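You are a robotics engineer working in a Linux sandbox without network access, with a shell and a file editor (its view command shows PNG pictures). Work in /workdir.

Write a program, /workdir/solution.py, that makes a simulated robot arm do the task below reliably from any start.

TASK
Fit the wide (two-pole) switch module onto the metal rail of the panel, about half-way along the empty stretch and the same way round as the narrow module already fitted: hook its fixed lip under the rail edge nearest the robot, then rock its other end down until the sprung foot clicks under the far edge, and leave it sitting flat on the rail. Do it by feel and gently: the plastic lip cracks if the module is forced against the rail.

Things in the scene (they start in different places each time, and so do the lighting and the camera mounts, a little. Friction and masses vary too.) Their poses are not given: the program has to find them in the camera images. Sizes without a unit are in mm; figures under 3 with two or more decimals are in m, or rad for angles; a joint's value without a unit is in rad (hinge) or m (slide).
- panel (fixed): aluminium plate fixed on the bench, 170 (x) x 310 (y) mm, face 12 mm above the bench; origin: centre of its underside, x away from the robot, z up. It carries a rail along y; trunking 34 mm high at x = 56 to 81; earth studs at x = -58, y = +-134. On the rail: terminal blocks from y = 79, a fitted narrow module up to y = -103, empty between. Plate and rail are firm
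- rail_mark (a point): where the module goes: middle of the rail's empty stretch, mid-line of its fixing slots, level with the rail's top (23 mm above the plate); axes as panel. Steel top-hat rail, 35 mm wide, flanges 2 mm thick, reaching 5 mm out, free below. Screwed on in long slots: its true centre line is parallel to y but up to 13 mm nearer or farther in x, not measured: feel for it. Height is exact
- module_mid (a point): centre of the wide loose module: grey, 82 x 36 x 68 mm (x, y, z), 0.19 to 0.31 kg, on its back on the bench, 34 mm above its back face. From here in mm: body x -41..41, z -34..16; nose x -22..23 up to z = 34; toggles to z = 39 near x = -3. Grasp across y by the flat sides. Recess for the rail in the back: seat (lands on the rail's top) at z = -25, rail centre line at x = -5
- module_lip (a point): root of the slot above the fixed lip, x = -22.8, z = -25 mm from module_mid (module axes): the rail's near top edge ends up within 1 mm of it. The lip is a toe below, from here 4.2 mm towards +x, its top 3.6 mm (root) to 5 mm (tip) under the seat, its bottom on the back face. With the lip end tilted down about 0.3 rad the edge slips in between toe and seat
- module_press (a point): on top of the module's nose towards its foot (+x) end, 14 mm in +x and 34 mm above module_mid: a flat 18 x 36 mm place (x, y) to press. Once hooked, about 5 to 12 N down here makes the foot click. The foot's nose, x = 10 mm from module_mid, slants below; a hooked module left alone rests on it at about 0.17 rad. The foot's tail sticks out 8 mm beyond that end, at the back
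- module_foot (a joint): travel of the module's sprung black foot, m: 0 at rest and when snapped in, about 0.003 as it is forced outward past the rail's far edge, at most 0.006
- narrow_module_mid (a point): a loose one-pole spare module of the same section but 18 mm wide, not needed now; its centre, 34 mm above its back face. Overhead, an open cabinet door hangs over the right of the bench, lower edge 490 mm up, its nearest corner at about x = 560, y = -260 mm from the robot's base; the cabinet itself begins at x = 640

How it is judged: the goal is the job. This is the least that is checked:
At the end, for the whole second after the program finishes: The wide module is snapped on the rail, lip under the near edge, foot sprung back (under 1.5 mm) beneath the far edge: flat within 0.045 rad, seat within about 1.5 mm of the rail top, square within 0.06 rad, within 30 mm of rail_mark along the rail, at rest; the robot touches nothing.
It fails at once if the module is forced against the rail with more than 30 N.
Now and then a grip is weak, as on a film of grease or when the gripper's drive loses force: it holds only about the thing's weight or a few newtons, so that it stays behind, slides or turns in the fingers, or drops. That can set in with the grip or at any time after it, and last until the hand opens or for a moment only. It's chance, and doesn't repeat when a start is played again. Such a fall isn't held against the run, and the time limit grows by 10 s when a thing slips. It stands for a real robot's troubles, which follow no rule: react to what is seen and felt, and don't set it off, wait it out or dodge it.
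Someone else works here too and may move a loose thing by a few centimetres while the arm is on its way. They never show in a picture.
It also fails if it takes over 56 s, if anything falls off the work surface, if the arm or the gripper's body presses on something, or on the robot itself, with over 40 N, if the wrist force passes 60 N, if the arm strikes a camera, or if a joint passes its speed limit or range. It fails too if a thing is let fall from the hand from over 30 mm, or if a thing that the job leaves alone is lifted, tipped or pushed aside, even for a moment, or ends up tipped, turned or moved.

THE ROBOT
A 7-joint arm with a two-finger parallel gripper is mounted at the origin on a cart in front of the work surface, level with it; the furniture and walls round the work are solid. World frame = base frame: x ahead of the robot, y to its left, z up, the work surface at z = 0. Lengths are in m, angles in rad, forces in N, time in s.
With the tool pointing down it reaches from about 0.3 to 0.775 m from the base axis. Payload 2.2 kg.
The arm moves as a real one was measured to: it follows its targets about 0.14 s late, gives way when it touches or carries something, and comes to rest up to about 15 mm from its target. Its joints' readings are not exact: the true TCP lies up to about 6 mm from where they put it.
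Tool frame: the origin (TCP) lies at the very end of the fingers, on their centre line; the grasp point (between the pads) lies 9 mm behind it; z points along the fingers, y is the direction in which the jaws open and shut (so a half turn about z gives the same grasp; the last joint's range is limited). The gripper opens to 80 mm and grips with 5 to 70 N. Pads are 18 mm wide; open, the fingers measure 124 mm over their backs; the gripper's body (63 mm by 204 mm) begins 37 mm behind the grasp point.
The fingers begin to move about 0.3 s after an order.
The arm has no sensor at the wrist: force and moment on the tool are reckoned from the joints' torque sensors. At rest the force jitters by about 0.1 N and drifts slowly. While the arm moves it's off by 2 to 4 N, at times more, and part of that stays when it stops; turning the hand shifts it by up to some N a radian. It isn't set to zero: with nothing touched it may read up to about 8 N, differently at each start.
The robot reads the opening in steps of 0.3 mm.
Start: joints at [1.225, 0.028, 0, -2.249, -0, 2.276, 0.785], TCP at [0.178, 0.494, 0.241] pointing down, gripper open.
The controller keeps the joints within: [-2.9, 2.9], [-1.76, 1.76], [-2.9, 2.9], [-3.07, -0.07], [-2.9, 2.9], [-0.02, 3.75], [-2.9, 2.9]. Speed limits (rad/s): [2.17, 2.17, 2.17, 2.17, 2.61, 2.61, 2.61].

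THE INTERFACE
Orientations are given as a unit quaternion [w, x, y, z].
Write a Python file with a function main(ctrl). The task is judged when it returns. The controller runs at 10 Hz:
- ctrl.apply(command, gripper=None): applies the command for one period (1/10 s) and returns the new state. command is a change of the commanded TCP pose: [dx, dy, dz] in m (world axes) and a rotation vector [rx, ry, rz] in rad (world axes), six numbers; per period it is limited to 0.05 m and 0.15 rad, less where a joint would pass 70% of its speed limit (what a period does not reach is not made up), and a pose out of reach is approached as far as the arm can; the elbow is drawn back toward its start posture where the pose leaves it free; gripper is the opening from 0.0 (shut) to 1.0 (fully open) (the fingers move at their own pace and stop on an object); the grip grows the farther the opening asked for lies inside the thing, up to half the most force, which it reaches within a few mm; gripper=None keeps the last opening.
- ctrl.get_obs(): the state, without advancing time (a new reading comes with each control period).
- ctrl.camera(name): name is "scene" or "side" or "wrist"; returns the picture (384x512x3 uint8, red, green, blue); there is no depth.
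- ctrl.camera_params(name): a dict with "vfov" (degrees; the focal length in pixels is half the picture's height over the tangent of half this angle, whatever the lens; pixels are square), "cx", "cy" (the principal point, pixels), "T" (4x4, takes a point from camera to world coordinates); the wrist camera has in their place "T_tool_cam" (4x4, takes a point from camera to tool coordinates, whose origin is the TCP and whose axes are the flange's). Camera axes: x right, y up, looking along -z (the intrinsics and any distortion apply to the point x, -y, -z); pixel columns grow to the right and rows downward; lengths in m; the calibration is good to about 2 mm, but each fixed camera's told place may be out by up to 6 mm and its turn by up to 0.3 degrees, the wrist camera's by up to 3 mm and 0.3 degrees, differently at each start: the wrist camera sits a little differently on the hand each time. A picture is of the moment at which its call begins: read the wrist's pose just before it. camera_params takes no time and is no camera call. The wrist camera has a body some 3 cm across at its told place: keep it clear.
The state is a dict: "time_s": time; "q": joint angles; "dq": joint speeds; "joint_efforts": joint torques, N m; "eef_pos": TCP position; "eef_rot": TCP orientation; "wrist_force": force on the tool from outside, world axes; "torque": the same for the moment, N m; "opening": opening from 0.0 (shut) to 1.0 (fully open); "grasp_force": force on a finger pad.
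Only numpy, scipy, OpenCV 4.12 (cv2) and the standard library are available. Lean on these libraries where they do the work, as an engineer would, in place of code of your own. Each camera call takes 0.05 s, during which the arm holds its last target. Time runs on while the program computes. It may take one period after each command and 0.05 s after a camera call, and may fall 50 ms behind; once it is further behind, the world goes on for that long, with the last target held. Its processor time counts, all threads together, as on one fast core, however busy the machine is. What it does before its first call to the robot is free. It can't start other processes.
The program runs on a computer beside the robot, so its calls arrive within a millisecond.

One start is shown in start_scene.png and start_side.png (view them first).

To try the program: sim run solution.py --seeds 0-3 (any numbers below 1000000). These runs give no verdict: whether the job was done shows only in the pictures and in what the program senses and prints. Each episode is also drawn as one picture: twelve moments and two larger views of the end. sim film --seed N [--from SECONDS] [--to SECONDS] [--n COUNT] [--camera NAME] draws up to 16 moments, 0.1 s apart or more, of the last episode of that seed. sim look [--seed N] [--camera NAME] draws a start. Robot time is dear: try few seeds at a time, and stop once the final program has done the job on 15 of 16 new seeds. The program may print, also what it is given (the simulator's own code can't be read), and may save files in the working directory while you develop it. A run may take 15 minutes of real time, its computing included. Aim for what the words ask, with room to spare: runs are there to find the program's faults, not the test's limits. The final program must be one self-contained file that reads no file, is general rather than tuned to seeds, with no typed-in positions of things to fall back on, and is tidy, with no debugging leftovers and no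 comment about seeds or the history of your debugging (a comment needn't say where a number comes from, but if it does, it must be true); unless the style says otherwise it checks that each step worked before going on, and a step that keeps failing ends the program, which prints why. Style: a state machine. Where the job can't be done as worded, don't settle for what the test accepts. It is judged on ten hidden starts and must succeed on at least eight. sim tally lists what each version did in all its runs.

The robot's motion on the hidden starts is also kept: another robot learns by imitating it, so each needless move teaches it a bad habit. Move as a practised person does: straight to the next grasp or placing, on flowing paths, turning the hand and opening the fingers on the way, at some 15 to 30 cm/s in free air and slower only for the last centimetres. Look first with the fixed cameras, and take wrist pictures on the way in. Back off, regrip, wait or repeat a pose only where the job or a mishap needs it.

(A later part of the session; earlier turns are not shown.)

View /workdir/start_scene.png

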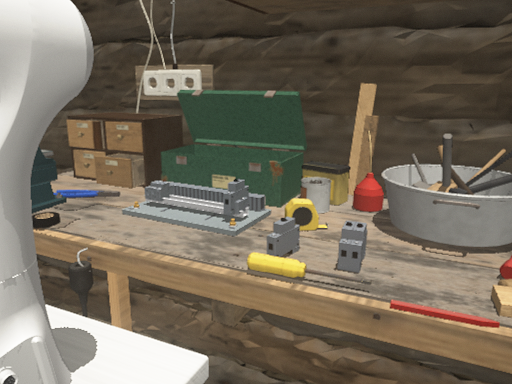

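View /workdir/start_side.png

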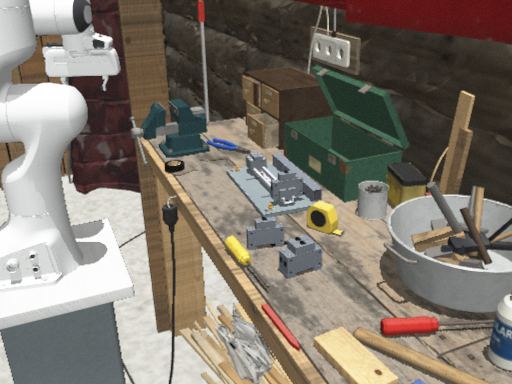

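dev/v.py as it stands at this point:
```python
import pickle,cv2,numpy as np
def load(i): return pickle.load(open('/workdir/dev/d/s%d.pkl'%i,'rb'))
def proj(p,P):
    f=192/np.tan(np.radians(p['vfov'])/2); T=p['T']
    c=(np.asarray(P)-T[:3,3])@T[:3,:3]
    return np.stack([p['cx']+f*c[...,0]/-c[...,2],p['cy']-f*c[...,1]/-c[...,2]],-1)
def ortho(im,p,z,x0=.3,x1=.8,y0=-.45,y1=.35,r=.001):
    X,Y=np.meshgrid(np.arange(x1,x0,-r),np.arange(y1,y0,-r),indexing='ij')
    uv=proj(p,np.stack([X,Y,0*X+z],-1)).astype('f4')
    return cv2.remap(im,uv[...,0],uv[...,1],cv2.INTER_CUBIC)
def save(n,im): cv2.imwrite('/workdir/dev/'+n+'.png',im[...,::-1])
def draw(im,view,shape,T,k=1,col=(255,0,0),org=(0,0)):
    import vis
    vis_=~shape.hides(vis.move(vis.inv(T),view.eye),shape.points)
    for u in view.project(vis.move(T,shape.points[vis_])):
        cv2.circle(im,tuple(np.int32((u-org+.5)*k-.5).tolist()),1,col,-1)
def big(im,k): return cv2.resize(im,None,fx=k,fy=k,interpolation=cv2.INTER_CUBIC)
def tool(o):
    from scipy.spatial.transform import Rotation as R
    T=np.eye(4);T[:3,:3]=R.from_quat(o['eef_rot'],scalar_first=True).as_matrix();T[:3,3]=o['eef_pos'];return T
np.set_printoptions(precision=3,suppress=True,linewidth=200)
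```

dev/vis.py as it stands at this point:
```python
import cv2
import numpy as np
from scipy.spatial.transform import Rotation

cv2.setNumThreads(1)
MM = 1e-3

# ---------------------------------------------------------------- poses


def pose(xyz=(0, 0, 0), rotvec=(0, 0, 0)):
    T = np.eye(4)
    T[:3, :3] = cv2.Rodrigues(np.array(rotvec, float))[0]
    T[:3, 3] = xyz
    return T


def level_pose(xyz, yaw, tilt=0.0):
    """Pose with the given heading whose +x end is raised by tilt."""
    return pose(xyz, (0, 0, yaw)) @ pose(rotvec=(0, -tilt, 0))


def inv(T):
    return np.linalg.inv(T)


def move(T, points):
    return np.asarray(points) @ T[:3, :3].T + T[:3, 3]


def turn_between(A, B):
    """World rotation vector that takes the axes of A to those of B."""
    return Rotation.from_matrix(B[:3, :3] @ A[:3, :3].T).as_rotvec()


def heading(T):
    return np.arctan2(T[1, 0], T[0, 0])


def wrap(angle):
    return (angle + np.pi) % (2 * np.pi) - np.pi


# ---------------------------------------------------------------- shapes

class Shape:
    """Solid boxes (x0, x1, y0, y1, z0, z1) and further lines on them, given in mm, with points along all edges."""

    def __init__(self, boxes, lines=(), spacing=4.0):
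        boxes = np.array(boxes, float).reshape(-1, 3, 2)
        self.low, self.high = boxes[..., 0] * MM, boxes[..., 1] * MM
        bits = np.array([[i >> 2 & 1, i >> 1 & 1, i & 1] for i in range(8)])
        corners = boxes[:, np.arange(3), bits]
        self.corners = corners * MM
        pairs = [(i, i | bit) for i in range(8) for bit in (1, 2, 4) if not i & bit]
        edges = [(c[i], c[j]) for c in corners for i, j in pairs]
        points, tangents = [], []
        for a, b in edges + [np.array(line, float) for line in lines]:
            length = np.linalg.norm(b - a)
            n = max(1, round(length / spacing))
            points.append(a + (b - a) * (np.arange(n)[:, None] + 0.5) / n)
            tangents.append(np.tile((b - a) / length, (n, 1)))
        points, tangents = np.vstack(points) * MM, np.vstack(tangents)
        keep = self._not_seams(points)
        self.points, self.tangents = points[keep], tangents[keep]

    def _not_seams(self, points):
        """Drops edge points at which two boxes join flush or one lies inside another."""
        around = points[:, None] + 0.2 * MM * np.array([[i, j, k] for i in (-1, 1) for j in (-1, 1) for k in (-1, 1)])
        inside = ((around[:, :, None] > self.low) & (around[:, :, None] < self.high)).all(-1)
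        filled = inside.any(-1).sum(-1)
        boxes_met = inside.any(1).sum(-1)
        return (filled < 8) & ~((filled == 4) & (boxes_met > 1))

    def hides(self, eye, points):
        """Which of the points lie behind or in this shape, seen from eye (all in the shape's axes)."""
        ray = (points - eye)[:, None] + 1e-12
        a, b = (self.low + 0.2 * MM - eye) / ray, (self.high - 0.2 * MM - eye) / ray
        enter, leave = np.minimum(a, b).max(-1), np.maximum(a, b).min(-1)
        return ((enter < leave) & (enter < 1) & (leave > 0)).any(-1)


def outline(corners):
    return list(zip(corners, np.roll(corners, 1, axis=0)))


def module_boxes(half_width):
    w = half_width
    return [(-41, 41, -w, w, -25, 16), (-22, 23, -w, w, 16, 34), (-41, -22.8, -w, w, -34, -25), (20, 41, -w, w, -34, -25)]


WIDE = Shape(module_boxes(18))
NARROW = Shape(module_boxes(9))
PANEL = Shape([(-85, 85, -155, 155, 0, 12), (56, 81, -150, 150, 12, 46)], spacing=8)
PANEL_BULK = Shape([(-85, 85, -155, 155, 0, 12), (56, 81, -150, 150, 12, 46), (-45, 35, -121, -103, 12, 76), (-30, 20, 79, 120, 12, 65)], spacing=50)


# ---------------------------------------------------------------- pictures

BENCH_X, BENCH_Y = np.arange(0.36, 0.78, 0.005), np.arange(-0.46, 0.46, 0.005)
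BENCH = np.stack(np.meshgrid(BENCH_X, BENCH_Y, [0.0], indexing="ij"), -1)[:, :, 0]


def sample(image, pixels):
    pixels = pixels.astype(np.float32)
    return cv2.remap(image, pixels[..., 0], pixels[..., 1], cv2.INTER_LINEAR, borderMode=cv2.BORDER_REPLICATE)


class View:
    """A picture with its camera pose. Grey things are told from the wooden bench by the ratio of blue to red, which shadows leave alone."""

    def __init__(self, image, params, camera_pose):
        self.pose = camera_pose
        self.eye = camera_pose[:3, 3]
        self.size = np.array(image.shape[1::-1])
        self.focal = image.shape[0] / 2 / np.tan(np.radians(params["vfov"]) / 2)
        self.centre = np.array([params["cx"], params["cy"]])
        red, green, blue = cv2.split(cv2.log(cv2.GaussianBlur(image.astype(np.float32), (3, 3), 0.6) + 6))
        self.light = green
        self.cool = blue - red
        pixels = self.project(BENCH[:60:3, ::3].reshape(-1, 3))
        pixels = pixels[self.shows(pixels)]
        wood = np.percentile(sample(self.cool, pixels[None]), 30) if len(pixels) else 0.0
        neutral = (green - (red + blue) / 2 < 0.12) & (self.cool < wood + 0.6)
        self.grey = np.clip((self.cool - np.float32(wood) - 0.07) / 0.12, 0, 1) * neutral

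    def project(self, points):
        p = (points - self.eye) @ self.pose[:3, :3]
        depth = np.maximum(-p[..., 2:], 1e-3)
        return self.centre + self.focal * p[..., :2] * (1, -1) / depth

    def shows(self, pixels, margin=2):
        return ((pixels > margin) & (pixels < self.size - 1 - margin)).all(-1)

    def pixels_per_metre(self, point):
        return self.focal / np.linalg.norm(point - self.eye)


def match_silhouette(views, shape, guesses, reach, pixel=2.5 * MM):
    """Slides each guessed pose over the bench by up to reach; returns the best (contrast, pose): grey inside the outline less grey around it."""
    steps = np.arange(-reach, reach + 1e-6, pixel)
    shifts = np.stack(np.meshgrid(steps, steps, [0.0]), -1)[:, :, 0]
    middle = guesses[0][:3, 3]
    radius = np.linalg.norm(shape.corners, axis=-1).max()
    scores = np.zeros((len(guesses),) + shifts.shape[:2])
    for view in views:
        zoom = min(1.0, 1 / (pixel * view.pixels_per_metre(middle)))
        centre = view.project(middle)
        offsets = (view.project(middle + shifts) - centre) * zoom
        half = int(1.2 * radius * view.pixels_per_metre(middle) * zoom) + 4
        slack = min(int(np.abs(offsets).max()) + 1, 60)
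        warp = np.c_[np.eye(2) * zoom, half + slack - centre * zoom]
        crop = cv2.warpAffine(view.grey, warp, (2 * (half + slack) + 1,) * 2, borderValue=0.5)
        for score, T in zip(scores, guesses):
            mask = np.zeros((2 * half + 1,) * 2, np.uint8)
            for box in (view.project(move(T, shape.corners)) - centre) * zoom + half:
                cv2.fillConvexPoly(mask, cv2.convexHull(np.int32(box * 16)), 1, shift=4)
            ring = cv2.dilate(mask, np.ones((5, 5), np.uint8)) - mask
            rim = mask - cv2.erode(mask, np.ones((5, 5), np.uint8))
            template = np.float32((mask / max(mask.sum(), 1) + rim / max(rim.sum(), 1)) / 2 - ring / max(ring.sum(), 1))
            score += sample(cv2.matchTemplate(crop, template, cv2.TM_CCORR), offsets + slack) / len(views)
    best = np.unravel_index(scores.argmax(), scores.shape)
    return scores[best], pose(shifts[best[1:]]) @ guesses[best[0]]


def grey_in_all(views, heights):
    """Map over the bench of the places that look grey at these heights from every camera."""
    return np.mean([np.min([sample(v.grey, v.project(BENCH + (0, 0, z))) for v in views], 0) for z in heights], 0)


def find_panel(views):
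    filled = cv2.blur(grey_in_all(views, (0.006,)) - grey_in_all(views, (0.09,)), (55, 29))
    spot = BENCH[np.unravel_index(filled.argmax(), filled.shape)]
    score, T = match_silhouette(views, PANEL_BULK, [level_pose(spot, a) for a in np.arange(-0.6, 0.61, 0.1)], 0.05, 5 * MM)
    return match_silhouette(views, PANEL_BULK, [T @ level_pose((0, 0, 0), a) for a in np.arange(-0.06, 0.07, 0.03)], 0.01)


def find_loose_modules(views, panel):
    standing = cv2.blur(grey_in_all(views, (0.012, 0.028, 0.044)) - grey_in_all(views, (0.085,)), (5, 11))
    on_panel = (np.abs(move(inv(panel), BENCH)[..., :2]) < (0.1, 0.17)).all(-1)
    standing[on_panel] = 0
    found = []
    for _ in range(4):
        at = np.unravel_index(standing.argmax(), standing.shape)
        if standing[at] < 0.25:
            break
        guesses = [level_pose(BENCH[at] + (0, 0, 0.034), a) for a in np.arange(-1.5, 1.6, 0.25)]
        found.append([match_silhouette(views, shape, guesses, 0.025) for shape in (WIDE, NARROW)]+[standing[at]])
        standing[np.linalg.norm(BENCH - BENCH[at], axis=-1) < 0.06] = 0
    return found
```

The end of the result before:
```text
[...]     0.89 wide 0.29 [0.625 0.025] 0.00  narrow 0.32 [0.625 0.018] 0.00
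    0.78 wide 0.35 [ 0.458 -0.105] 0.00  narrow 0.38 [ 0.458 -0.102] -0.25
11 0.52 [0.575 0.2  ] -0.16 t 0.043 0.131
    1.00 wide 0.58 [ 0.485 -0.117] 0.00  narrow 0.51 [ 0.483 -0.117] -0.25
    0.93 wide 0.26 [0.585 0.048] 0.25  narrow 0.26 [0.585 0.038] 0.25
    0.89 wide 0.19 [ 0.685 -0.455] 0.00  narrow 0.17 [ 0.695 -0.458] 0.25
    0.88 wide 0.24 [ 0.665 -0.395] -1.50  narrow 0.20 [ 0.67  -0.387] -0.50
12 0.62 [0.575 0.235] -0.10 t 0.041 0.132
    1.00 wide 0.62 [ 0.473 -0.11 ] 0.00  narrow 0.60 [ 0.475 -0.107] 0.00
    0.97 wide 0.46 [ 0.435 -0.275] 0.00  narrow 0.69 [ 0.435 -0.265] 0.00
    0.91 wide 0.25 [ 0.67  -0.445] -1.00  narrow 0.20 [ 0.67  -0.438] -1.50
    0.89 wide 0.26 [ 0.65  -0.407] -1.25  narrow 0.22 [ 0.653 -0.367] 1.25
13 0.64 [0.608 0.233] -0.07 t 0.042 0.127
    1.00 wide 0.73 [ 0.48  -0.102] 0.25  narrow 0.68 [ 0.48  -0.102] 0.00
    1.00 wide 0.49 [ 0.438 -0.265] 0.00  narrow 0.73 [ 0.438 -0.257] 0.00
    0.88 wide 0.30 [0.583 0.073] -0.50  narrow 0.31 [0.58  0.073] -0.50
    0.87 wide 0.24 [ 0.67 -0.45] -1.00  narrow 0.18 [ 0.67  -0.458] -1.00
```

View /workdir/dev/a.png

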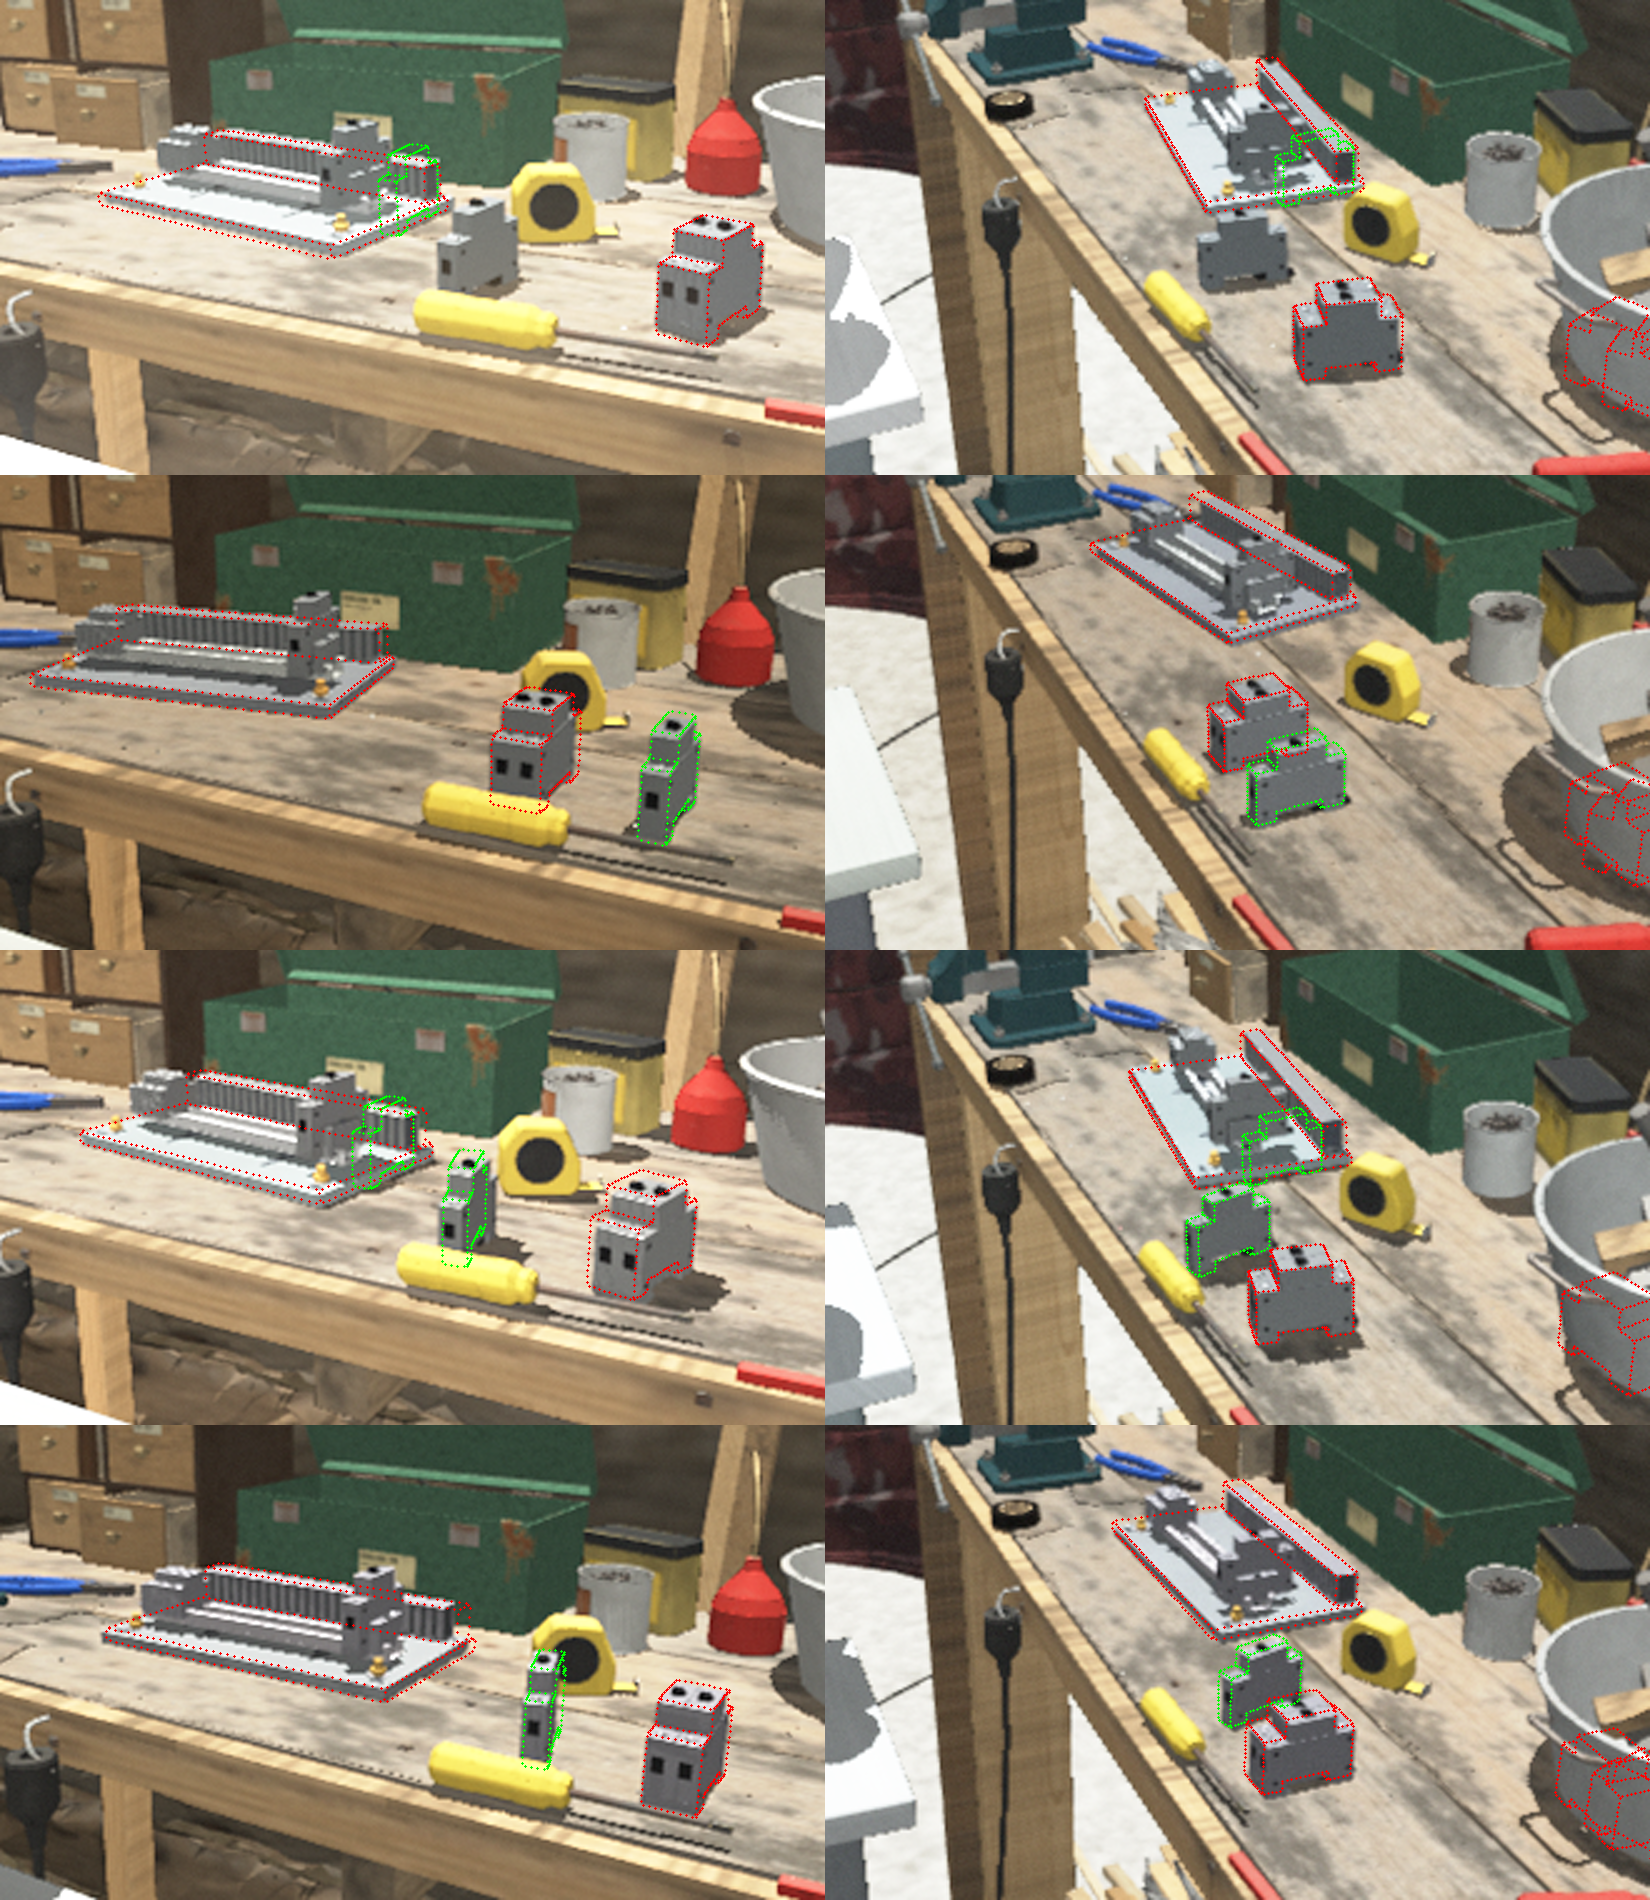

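```bash
cd /workdir/dev; cat >> vis.py <<'E'


def edge_geometry(view, T, points, tangents):
    """Pixels and unit picture normals of edge points; T may be one pose or a stack of them."""
    turn = np.swapaxes(T[..., :3, :3], -1, -2)
    world = points @ turn + T[..., None, :3, 3]
    pixels = view.project(world)
    along = view.project(world + MM * tangents @ turn) - pixels
    along /= np.linalg.norm(along, axis=-1, keepdims=True) + 1e-9
    return world, pixels, along[..., ::-1] * (1, -1)


def visible(view, shape, T, screens):
    world = move(T, shape.points)
    seen = view.shows(view.project(world), 4)
    for solid, at in [(shape, T), *screens]:
        back = inv(at)
        seen[seen] = ~solid.hides(move(back, view.eye), move(back, world[seen]))
    return seen


def fit_edges(view, shape, T, freedom, radii, screens=()):
    """Pulls a shape's edges onto the picture's. freedom: expected error in x, y, z and about them, in the shape's axes.
    Returns the pose and the share of edge points that found an edge."""
    freedom = np.array(freedom, float)
    state = np.zeros(6)
    seen = visible(view, shape, T, screens)
    points, tangents = shape.points[seen], shape.tangents[seen]
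    if len(points) < 20:
        return T, 0.0
    for radius in radii:
        _, pixels, normals = edge_geometry(view, T, points, tangents)
        steps = np.arange(-radius - 1, radius + 1.01, 0.5)
        strip = pixels[:, None] + steps[:, None] * normals[:, None]
        light, grey = sample(view.light, strip), sample(view.grey, strip)
        strength = np.abs(grey[:, 4:] - grey[:, :-4]) + np.tanh(3 * np.abs(light[:, 4:] - light[:, :-4])) * (0.7 if radius < 5 else 0.3)
        steps = steps[2:-2]
        peak = (strength * (1 - 0.3 * (steps / radius) ** 2)).argmax(1)
        top = strength[np.arange(len(peak)), peak]
        hump = np.maximum(strength - 0.6 * top[:, None], 0) * (np.abs(steps - steps[peak, None]) < 1.6) + 1e-9
        offset = hump @ steps / hump.sum(1)
        jacobian = np.stack([((view.project(move(T @ pose(d[:3], d[3:]), points)) - pixels) * normals).sum(1) for d in np.diag(freedom) * 0.01], 1) * 100
        change = np.zeros(6)
        for _ in range(4):
            weight = np.minimum(top, 1) ** 2 / (1 + ((offset - jacobian @ change) / (0.3 * radius)) ** 2) ** 2
            weighted = jacobian.T * weight / (0.5 * radius) ** 2
            change = np.linalg.solve(weighted @ jacobian + np.eye(6), weighted @ offset - state)
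        state += change
        T = T @ pose((change * freedom)[:3], (change * freedom)[3:])
    return T, np.mean((np.abs(offset - jacobian @ change) < 1) & (top > 0.15))
E
cat > t2.py <<'E'
from v import *
from vis import *
import time
log,pics,wp=pickle.load(open('d/e0.pkl','rb'))
V=lambda i:View(pics[i][1],wp,tool(pics[i][0])@wp['T_tool_cam'])
def rect(i,T,o,a,b,na,nb,k=8):
    A,B=np.meshgrid(np.arange(na*k)/k,np.arange(nb*k)/k,indexing='ij')
    P=(np.array(o)+A[...,None]*a+B[...,None]*b)*MM
    im=cv2.remap(pics[i][1],V(i).project(move(T,P)).astype('f4'),None,cv2.INTER_CUBIC)
    im=np.clip(im*1.5,0,255).astype('u1'); im[::10*k,::4]=(255,0,0); im[::4,::10*k]=(255,0,0); return im
rows=[];Ts={}
for i in (3,4,5,6,7,8,9):
    v=V(i);t=time.process_time()
    T,q=fit_edges(v,PANEL,level_pose((.595,.17,0),-.17),[.01,.01,.005,.003,.003,.05],(14,10,6,3,2));Ts[i]=T
    print(i,T[:3,3]*1e3,Rotation.from_matrix(T[:3,:3]).as_rotvec(),q,time.process_time()-t)
    if i in(5,7): im=big(pics[i][1],1.5);draw(im,v,PANEL,T,1.5);rows.append(im)
for i in (12,13,14,15):
    v=V(i);t=time.process_time()
    s,T=match_silhouette([v],WIDE,[level_pose((.475,-.26,0.034),a) for a in np.arange(-.9,.5,.15)],.05)
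    t1=time.process_time()
    T,q=fit_edges(v,WIDE,T,[.01,.01,.005,.003,.003,.1],(8,5,3,2));Ts[i]=T
    print(i,s,T[:3,3]*1e3,Rotation.from_matrix(T[:3,:3]).as_rotvec(),q,t1-t,time.process_time()-t1)
    if i in(12,14): im=big(pics[i][1][50:242,256-(i==14)*100:512-(i==14)*100],3);draw(im,v,WIDE,T,3,org=(256-(i==14)*100,50));rows.append(im)
save('a',np.vstack([np.hstack(rows[:2]),np.hstack(rows[2:])]))
X,Y,Z=np.eye(3)
top=np.hstack([rect(14,Ts[14],(60,30,z),-X,-Y,110,60,6) for z in(16,34,-31)]+[rect(12,Ts[12],(60,18,40),-X,-Z,110,80,6)])
pan=np.vstack([rect(j,Ts[j],(40,130,35),-X,-Y,80,260,6) for j in(7,5)])
save('b',np.vstack([top,pan]))
E
OMP_NUM_THREADS=1 python3 t2.py
```

View /workdir/dev/a.png

View /workdir/dev/b.png

```text
3 [596.487 162.26   -1.198] [ 0.     0.    -0.164] 0.8295454545454546 0.0034716710000000095
4 [596.147 161.677  -0.655] [-0.    -0.    -0.163] 0.8585858585858586 0.0036935920000000233
5 [596.108 161.792  -0.829] [-0.    -0.    -0.163] 0.8719211822660099 0.0036353519999999806
6 [596.373 168.179  -1.816] [ 0.    -0.001 -0.163] 0.7032258064516129 0.0033281620000000234
7 [595.084 162.25   -1.726] [-0.     0.    -0.161] 0.7783251231527094 0.003557202000000037
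8 [596.189 170.379  -1.656] [-0.    -0.    -0.161] 0.73 0.0037893419999999733
9 [594.121 162.395  -1.141] [ 0.    -0.    -0.162] 0.8776978417266187 0.003169990999999983
12 0.8038293719291687 [ 475.303 -280.805   30.673] [-0.001  0.    -0.296] 0.8560606060606061 0.0025609010000000043 0.00249925099999998
13 0.8327374458312988 [ 473.774 -279.998   30.944] [-0.001  0.001 -0.297] 0.8445945945945946 0.007433952999999993 0.002653560999999971
14 0.7865779399871826 [ 474.192 -279.891   31.918] [-0.001 -0.    -0.296] 0.8484848484848485 0.007413962999999968 0.0027246910000000013
15 0.7970486283302307 [ 473.951 -279.872   31.512] [-0.001  0.    -0.298] 0.806060606060606 0.007028383000000027 0.002641840999999978
```

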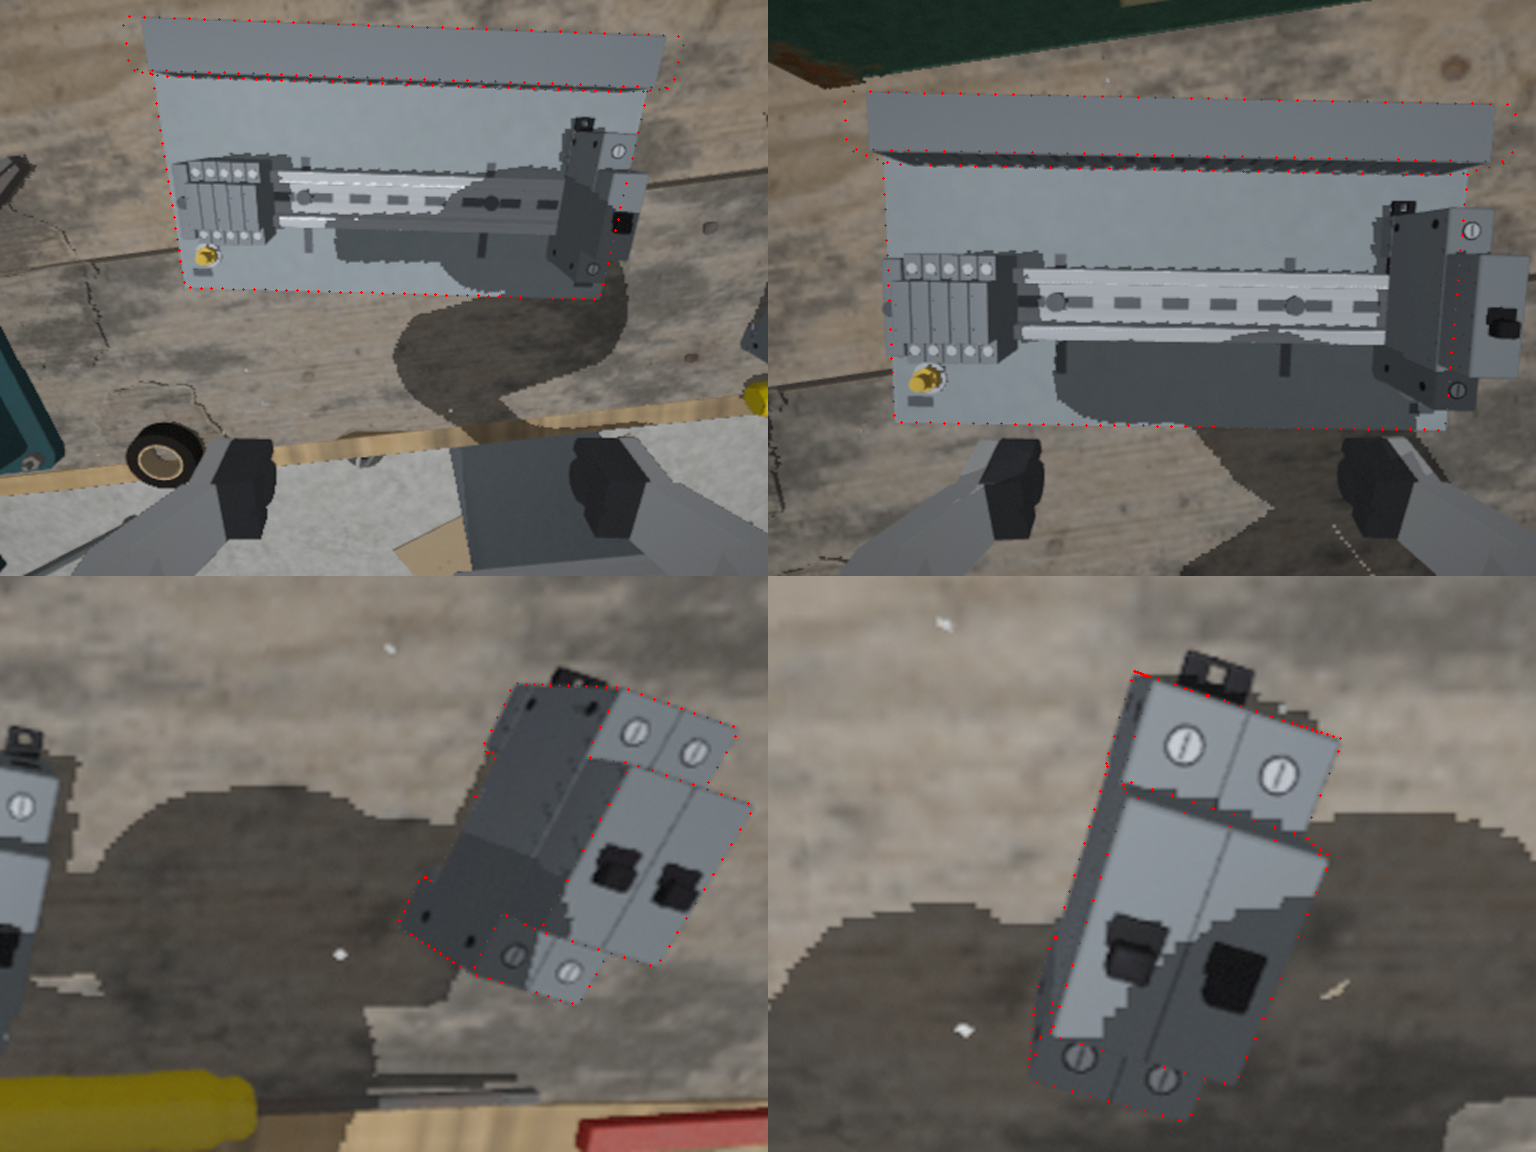

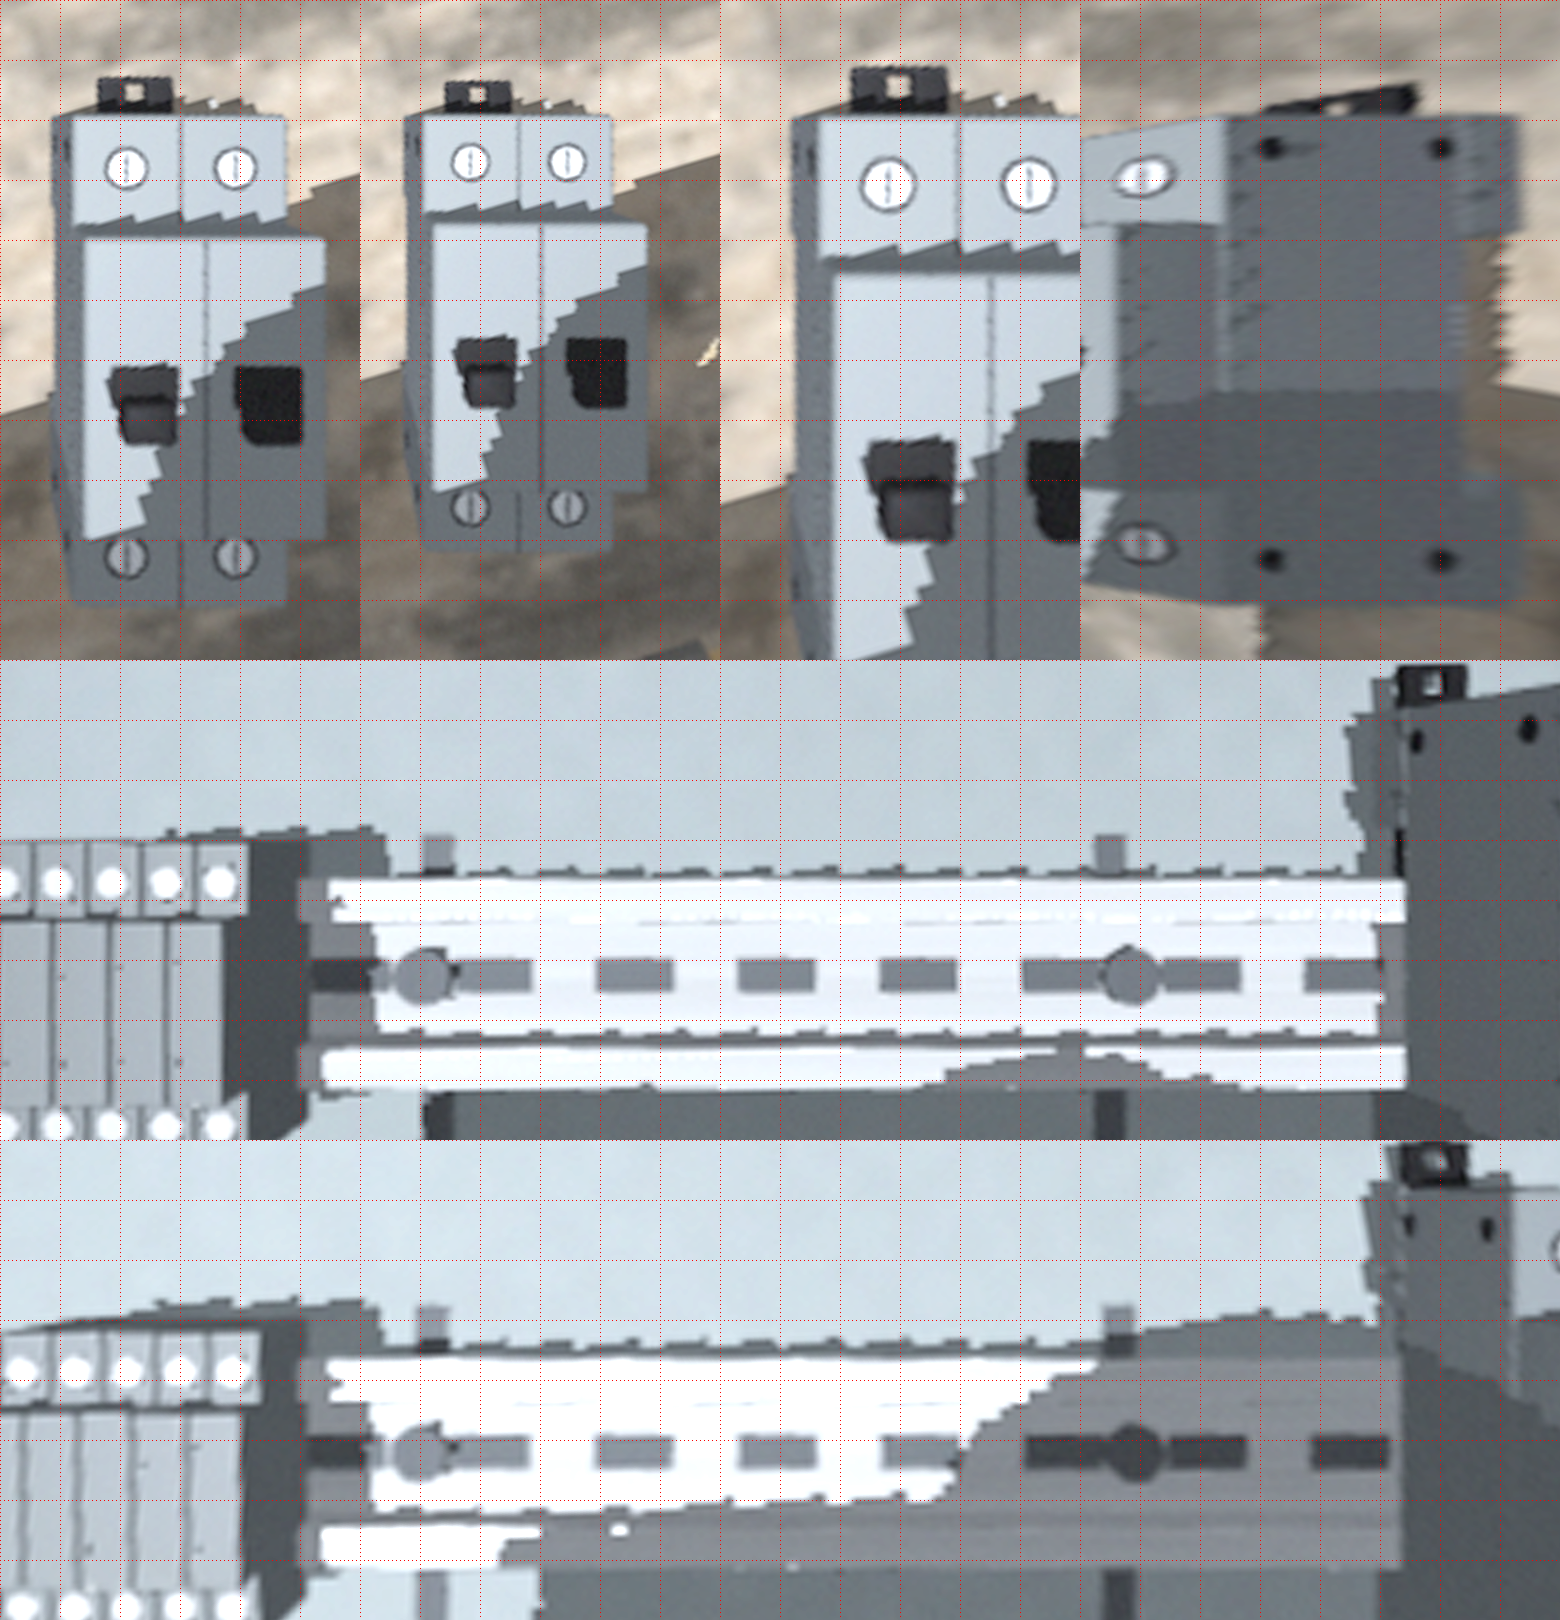

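```bash
cd /workdir/dev; python3 - <<'E'
s=open('vis.py').read()
a=s.index('def outline'); b=s.index('# ---------------------------------------------------------------- pictures')
s=s[:a]+'''def loop(corners):
    return list(zip(corners, np.roll(corners, 1, axis=0)))


def flat_rectangle(x0, x1, y0, y1, z):
    return loop([(x0, y0, z), (x1, y0, z), (x1, y1, z), (x0, y1, z)])


def module_shape(poles):
    w = 9 * len(poles)
    boxes = [(-41, 41, -w, w, -25, 16), (-22, 23, -w, w, 16, 34), (-41, -22.8, -w, w, -34, -25), (20, 41, -w, w, -34, -25)]
    lines = []
    for y in poles:
        lines += flat_rectangle(-8, 3.5, y - 5, y + 5, 34)
        for x in (-32, 32):
            lines += loop([(x + 3.1 * np.cos(a), y + 3.1 * np.sin(a), 16) for a in np.arange(8) * np.pi / 4])
    return Shape(boxes, lines, spacing=3)


WIDE, NARROW = module_shape((-9, 9)), module_shape((0,))
PLATE_AND_TRUNKING = [(-85, 85, -155, 155, 0, 12), (56, 81, -140, 140, 12, 46)]
FITTED_PARTS = [(-36, 46, -121, -103, 26, 76), (-17, 28, -121, -103, 76, 94), (-24, 24, 79, 122, 26, 68)]
PANEL = Shape(PLATE_AND_TRUNKING, spacing=6)
PANEL_BULK = Shape(PLATE_AND_TRUNKING + FITTED_PARTS, spacing=50)
FITTED = Shape(FITTED_PARTS, spacing=50)
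SLOTS_Y = np.arange(-75, 51, 25)


def fingers(gap):
    g = gap / MM / 2
    pair = [(-11, 11, g, g + 16, -20, 1), (-12, 12, g, g + 28, -50, -15)]
    return Shape(pair + [(x0, x1, -y1, -y0, z0, z1) for x0, x1, y0, y1, z0, z1 in pair], spacing=100)


'''+s[b:]
a=s.index('def find_loose_modules'); b=s.index('def edge_geometry')
s=s[:a]+'''def find_loose_modules(views, panel):
    """Upright module-like things on the bench, as (pose, contrast of the wide shape, contrast of the narrow shape)."""
    solid = grey_in_all(views, (0.012, 0.028, 0.044))
    standing = cv2.blur(solid, (5, 11)) - cv2.blur(solid, (21, 25))
    standing[(np.abs(move(inv(panel), BENCH)[..., :2]) < (0.105, 0.19)).all(-1)] = 0
    found = []
    for _ in range(5):
        at = np.unravel_index(standing.argmax(), standing.shape)
        if standing[at] < 0.1:
            break
        guesses = [level_pose(BENCH[at] + (0, 0, 0.034), a) for a in np.arange(-1.5, 1.6, 0.2)]
        (wide, T), (narrow, _) = [match_silhouette(views, shape, guesses, 0.025) for shape in (WIDE, NARROW)]
        found.append((T, wide, narrow))
        standing[np.linalg.norm(BENCH - BENCH[at], axis=-1) < 0.06] = 0
    return found


'''+s[b:]
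s+='''

def find_rail(view, panel, screens):
    """x of the rail's centre line on the panel, from its two edges and the dark slots in its floor; also how clearly it stands out."""
    xs, ys = np.arange(-65, 50, 0.5) * MM, np.arange(-98, 75, 1.0) * MM
    screens = [(FITTED, panel), *screens]

    def profile(z, columns):
        world = move(panel, np.stack(np.meshgrid(xs, columns, [z], indexing="ij"), -1)[:, :, 0])
        pixels = view.project(world)
        seen = view.shows(pixels)
        for solid, at in screens:
            back = inv(at)
            coarse = world[::8]
            hidden = solid.hides(move(back, view.eye), move(back, coarse.reshape(-1, 3))).reshape(coarse.shape[:2])
            seen &= cv2.dilate(np.uint8(hidden), np.ones((3, 3), np.uint8)).repeat(8, 0)[:len(xs)] == 0
        return sample(view.light, pixels), sample(view.cool, pixels), seen

    def shifted(a, mm):
        return np.roll(a, -round(2 * mm), 0)

    light, cool, seen = profile(0.035, ys[::3])
    step = np.tanh(4 * np.abs(shifted(light, 1) - shifted(light, -1))) * seen
    edge = step.sum(1) / np.maximum(seen.sum(1), 10)
    light, _, seen = profile(0.022, (SLOTS_Y[:, None] + np.arange(-5, 6, 2.5)).ravel() * MM)
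    darker = np.minimum(shifted(light, 4.5), shifted(light, -4.5)) - np.maximum(shifted(light, 1.5), shifted(light, -1.5))
    slots = (np.tanh(3 * darker).clip(0) * seen).sum(1) / np.maximum(seen.sum(1), 10)
    score = np.convolve(shifted(edge, 17.5) + shifted(edge, -17.5) + 2 * slots, [0.25, 0.5, 0.25], "same")
    score[(xs < -0.035) | (xs > 0.02)] = 0
    return xs[score.argmax()], score.max() / 4
'''
open('vis.py','w').write(s)
E
cat > t3.py <<'E'
from v import *
from vis import *
import time
for i in range(14):
    d=load(i); t=time.process_time()
    vs=[View(d[n],d[n+'_p'],d[n+'_p']['T']) for n in('scene','side')]
    s,P=find_panel(vs)
    print(i,'%.2f'%s,' | '.join('%s %.2f %.2f'%(T[:2,3],w,n) for T,w,n in find_loose_modules(vs,P)))
log,pics,wp=pickle.load(open('d/e0.pkl','rb'))
V=lambda i:View(pics[i][1],wp,tool(pics[i][0])@wp['T_tool_cam'])
for i in (3,4,5,6,7,8,9):
    t=time.process_time();v=V(i)
    T,q=fit_edges(v,PANEL,level_pose((.595,.17,0),-.17),[.01,.01,.005,.003,.003,.05],(14,10,6,3,2))
    print(i,T[:3,3]*1e3,heading(T),q,find_rail(v,T,[]),time.process_time()-t)
E
OMP_NUM_THREADS=1 python3 t3.py
```

```text
0 0.56 [ 0.475 -0.28 ] 0.63 0.57 | [ 0.463 -0.102] 0.31 0.43 | [ 0.725 -0.127] 0.23 0.26 | [ 0.455 -0.285] 0.33 0.34 | [ 0.678 -0.33 ] 0.13 0.17
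1 0.67 [ 0.453 -0.24 ] 0.43 0.56 | [ 0.465 -0.145] 0.53 0.50 | [ 0.76  -0.107] 0.34 0.33 | [ 0.685 -0.32 ] 0.18 0.18 | [ 0.48  -0.145] 0.36 0.34
2 0.62 [ 0.453 -0.11 ] 0.39 0.54 | [ 0.463 -0.242] 0.59 0.53 | [ 0.73  -0.117] 0.27 0.29 | [ 0.475 -0.24 ] 0.32 0.35 | [ 0.69 -0.32] 0.14 0.16
3 0.59 [ 0.458 -0.25 ] 0.57 0.50 | [ 0.475 -0.152] 0.31 0.47 | [ 0.47 -0.25] 0.39 0.34 | [ 0.765 -0.1  ] 0.30 0.27 | [ 0.693 -0.315] 0.15 0.17
4 0.67 [ 0.455 -0.24 ] 0.40 0.55 | [ 0.478 -0.12 ] 0.51 0.46 | [ 0.765 -0.1  ] 0.25 0.26 | [ 0.683 -0.32 ] 0.13 0.14 | [ 0.658 -0.415] 0.22 0.18
5 0.65 [ 0.433 -0.097] 0.41 0.55 | [ 0.46  -0.232] 0.65 0.64 | [ 0.728 -0.12 ] 0.28 0.33 | [ 0.685 -0.32 ] 0.18 0.21 | [ 0.47  -0.232] 0.53 0.42
6 0.72 [ 0.443 -0.227] 0.56 0.47 | [ 0.478 -0.14 ] 0.40 0.49 | [ 0.74  -0.115] 0.34 0.37 | [ 0.69 -0.32] 0.19 0.22 | [ 0.42  -0.237] 0.28 0.31
7 0.64 [ 0.445 -0.265] 0.36 0.57 | [ 0.473 -0.125] 0.49 0.47 | [ 0.723 -0.122] 0.20 0.23 | [ 0.42  -0.272] 0.21 0.32 | [ 0.67  -0.325] 0.11 0.14
8 0.59 [ 0.448 -0.267] 0.52 0.49 | [ 0.448 -0.13 ] 0.35 0.42 | [ 0.765 -0.095] 0.18 0.18 | [ 0.658 -0.412] 0.15 0.13 | [ 0.425 -0.275] 0.27 0.32
9 0.60 [ 0.425 -0.122] 0.29 0.45 | [ 0.43 -0.24] 0.57 0.53 | [ 0.725 -0.12 ] 0.25 0.30 | [ 0.68 -0.32] 0.17 0.19 | [0.392 0.478] 0.18 0.20
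10 0.56 [ 0.475 -0.227] 0.34 0.51 | [ 0.73 -0.12] 0.31 0.31 | [ 0.458 -0.102] 0.36 0.40 | [ 0.678 -0.32 ] 0.18 0.21 | [ 0.655 -0.4  ] 0.25 0.22
11 0.51 [ 0.47  -0.247] 0.36 0.58 | [ 0.485 -0.115] 0.58 0.49 | [ 0.75  -0.107] 0.34 0.35 | [ 0.475 -0.12 ] 0.47 0.42 | [ 0.68 -0.32] 0.16 0.18
12 0.62 [ 0.435 -0.272] 0.47 0.62 | [ 0.473 -0.112] 0.62 0.65 | [ 0.72  -0.125] 0.28 0.31 | [ 0.485 -0.11 ] 0.56 0.45 | [ 0.678 -0.325] 0.18 0.22
13 0.65 [ 0.44  -0.262] 0.47 0.65 | [ 0.48  -0.102] 0.67 0.63 | [ 0.728 -0.122] 0.28 0.32 | [ 0.49  -0.097] 0.55 0.46 | [ 0.683 -0.325] 0.19 0.20
3 [596.538 162.266  -1.144] -0.1640726983052233 0.8813559322033898 (np.float64(-0.0135), np.float64(0.7649917754633673)) 0.009948363999999987
4 [596.152 161.83   -0.841] -0.16298939140463659 0.933852140077821 (np.float64(-0.014), np.float64(0.8440794265133211)) 0.009882704000000242
5 [596.102 161.833  -0.88 ] -0.16328058935188872 0.9540229885057471 (np.float64(-0.014), np.float64(0.7743045127254793)) 0.009210123999999986
6 [596.4   168.066  -1.691] -0.16364726485449269 0.6971153846153846 (np.float64(-0.0135), np.float64(0.614244809095887)) 0.008598393000000204
7 [595.101 162.252  -1.709] -0.16140775611934513 0.8237547892720306 (np.float64(-0.014), np.float64(0.8899221066770884)) 0.011061414999999908
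8 [596.169 170.365  -1.64 ] -0.1614666250366466 0.7586206896551724 (np.float64(-0.014), np.float64(0.6322527605911781)) 0.00941542300000009
9 [594.142 162.458  -1.108] -0.1621763320480003 0.9347826086956522 (np.float64(-0.014), np.float64(0.7927764536320479)) 0.008663823999999654
```

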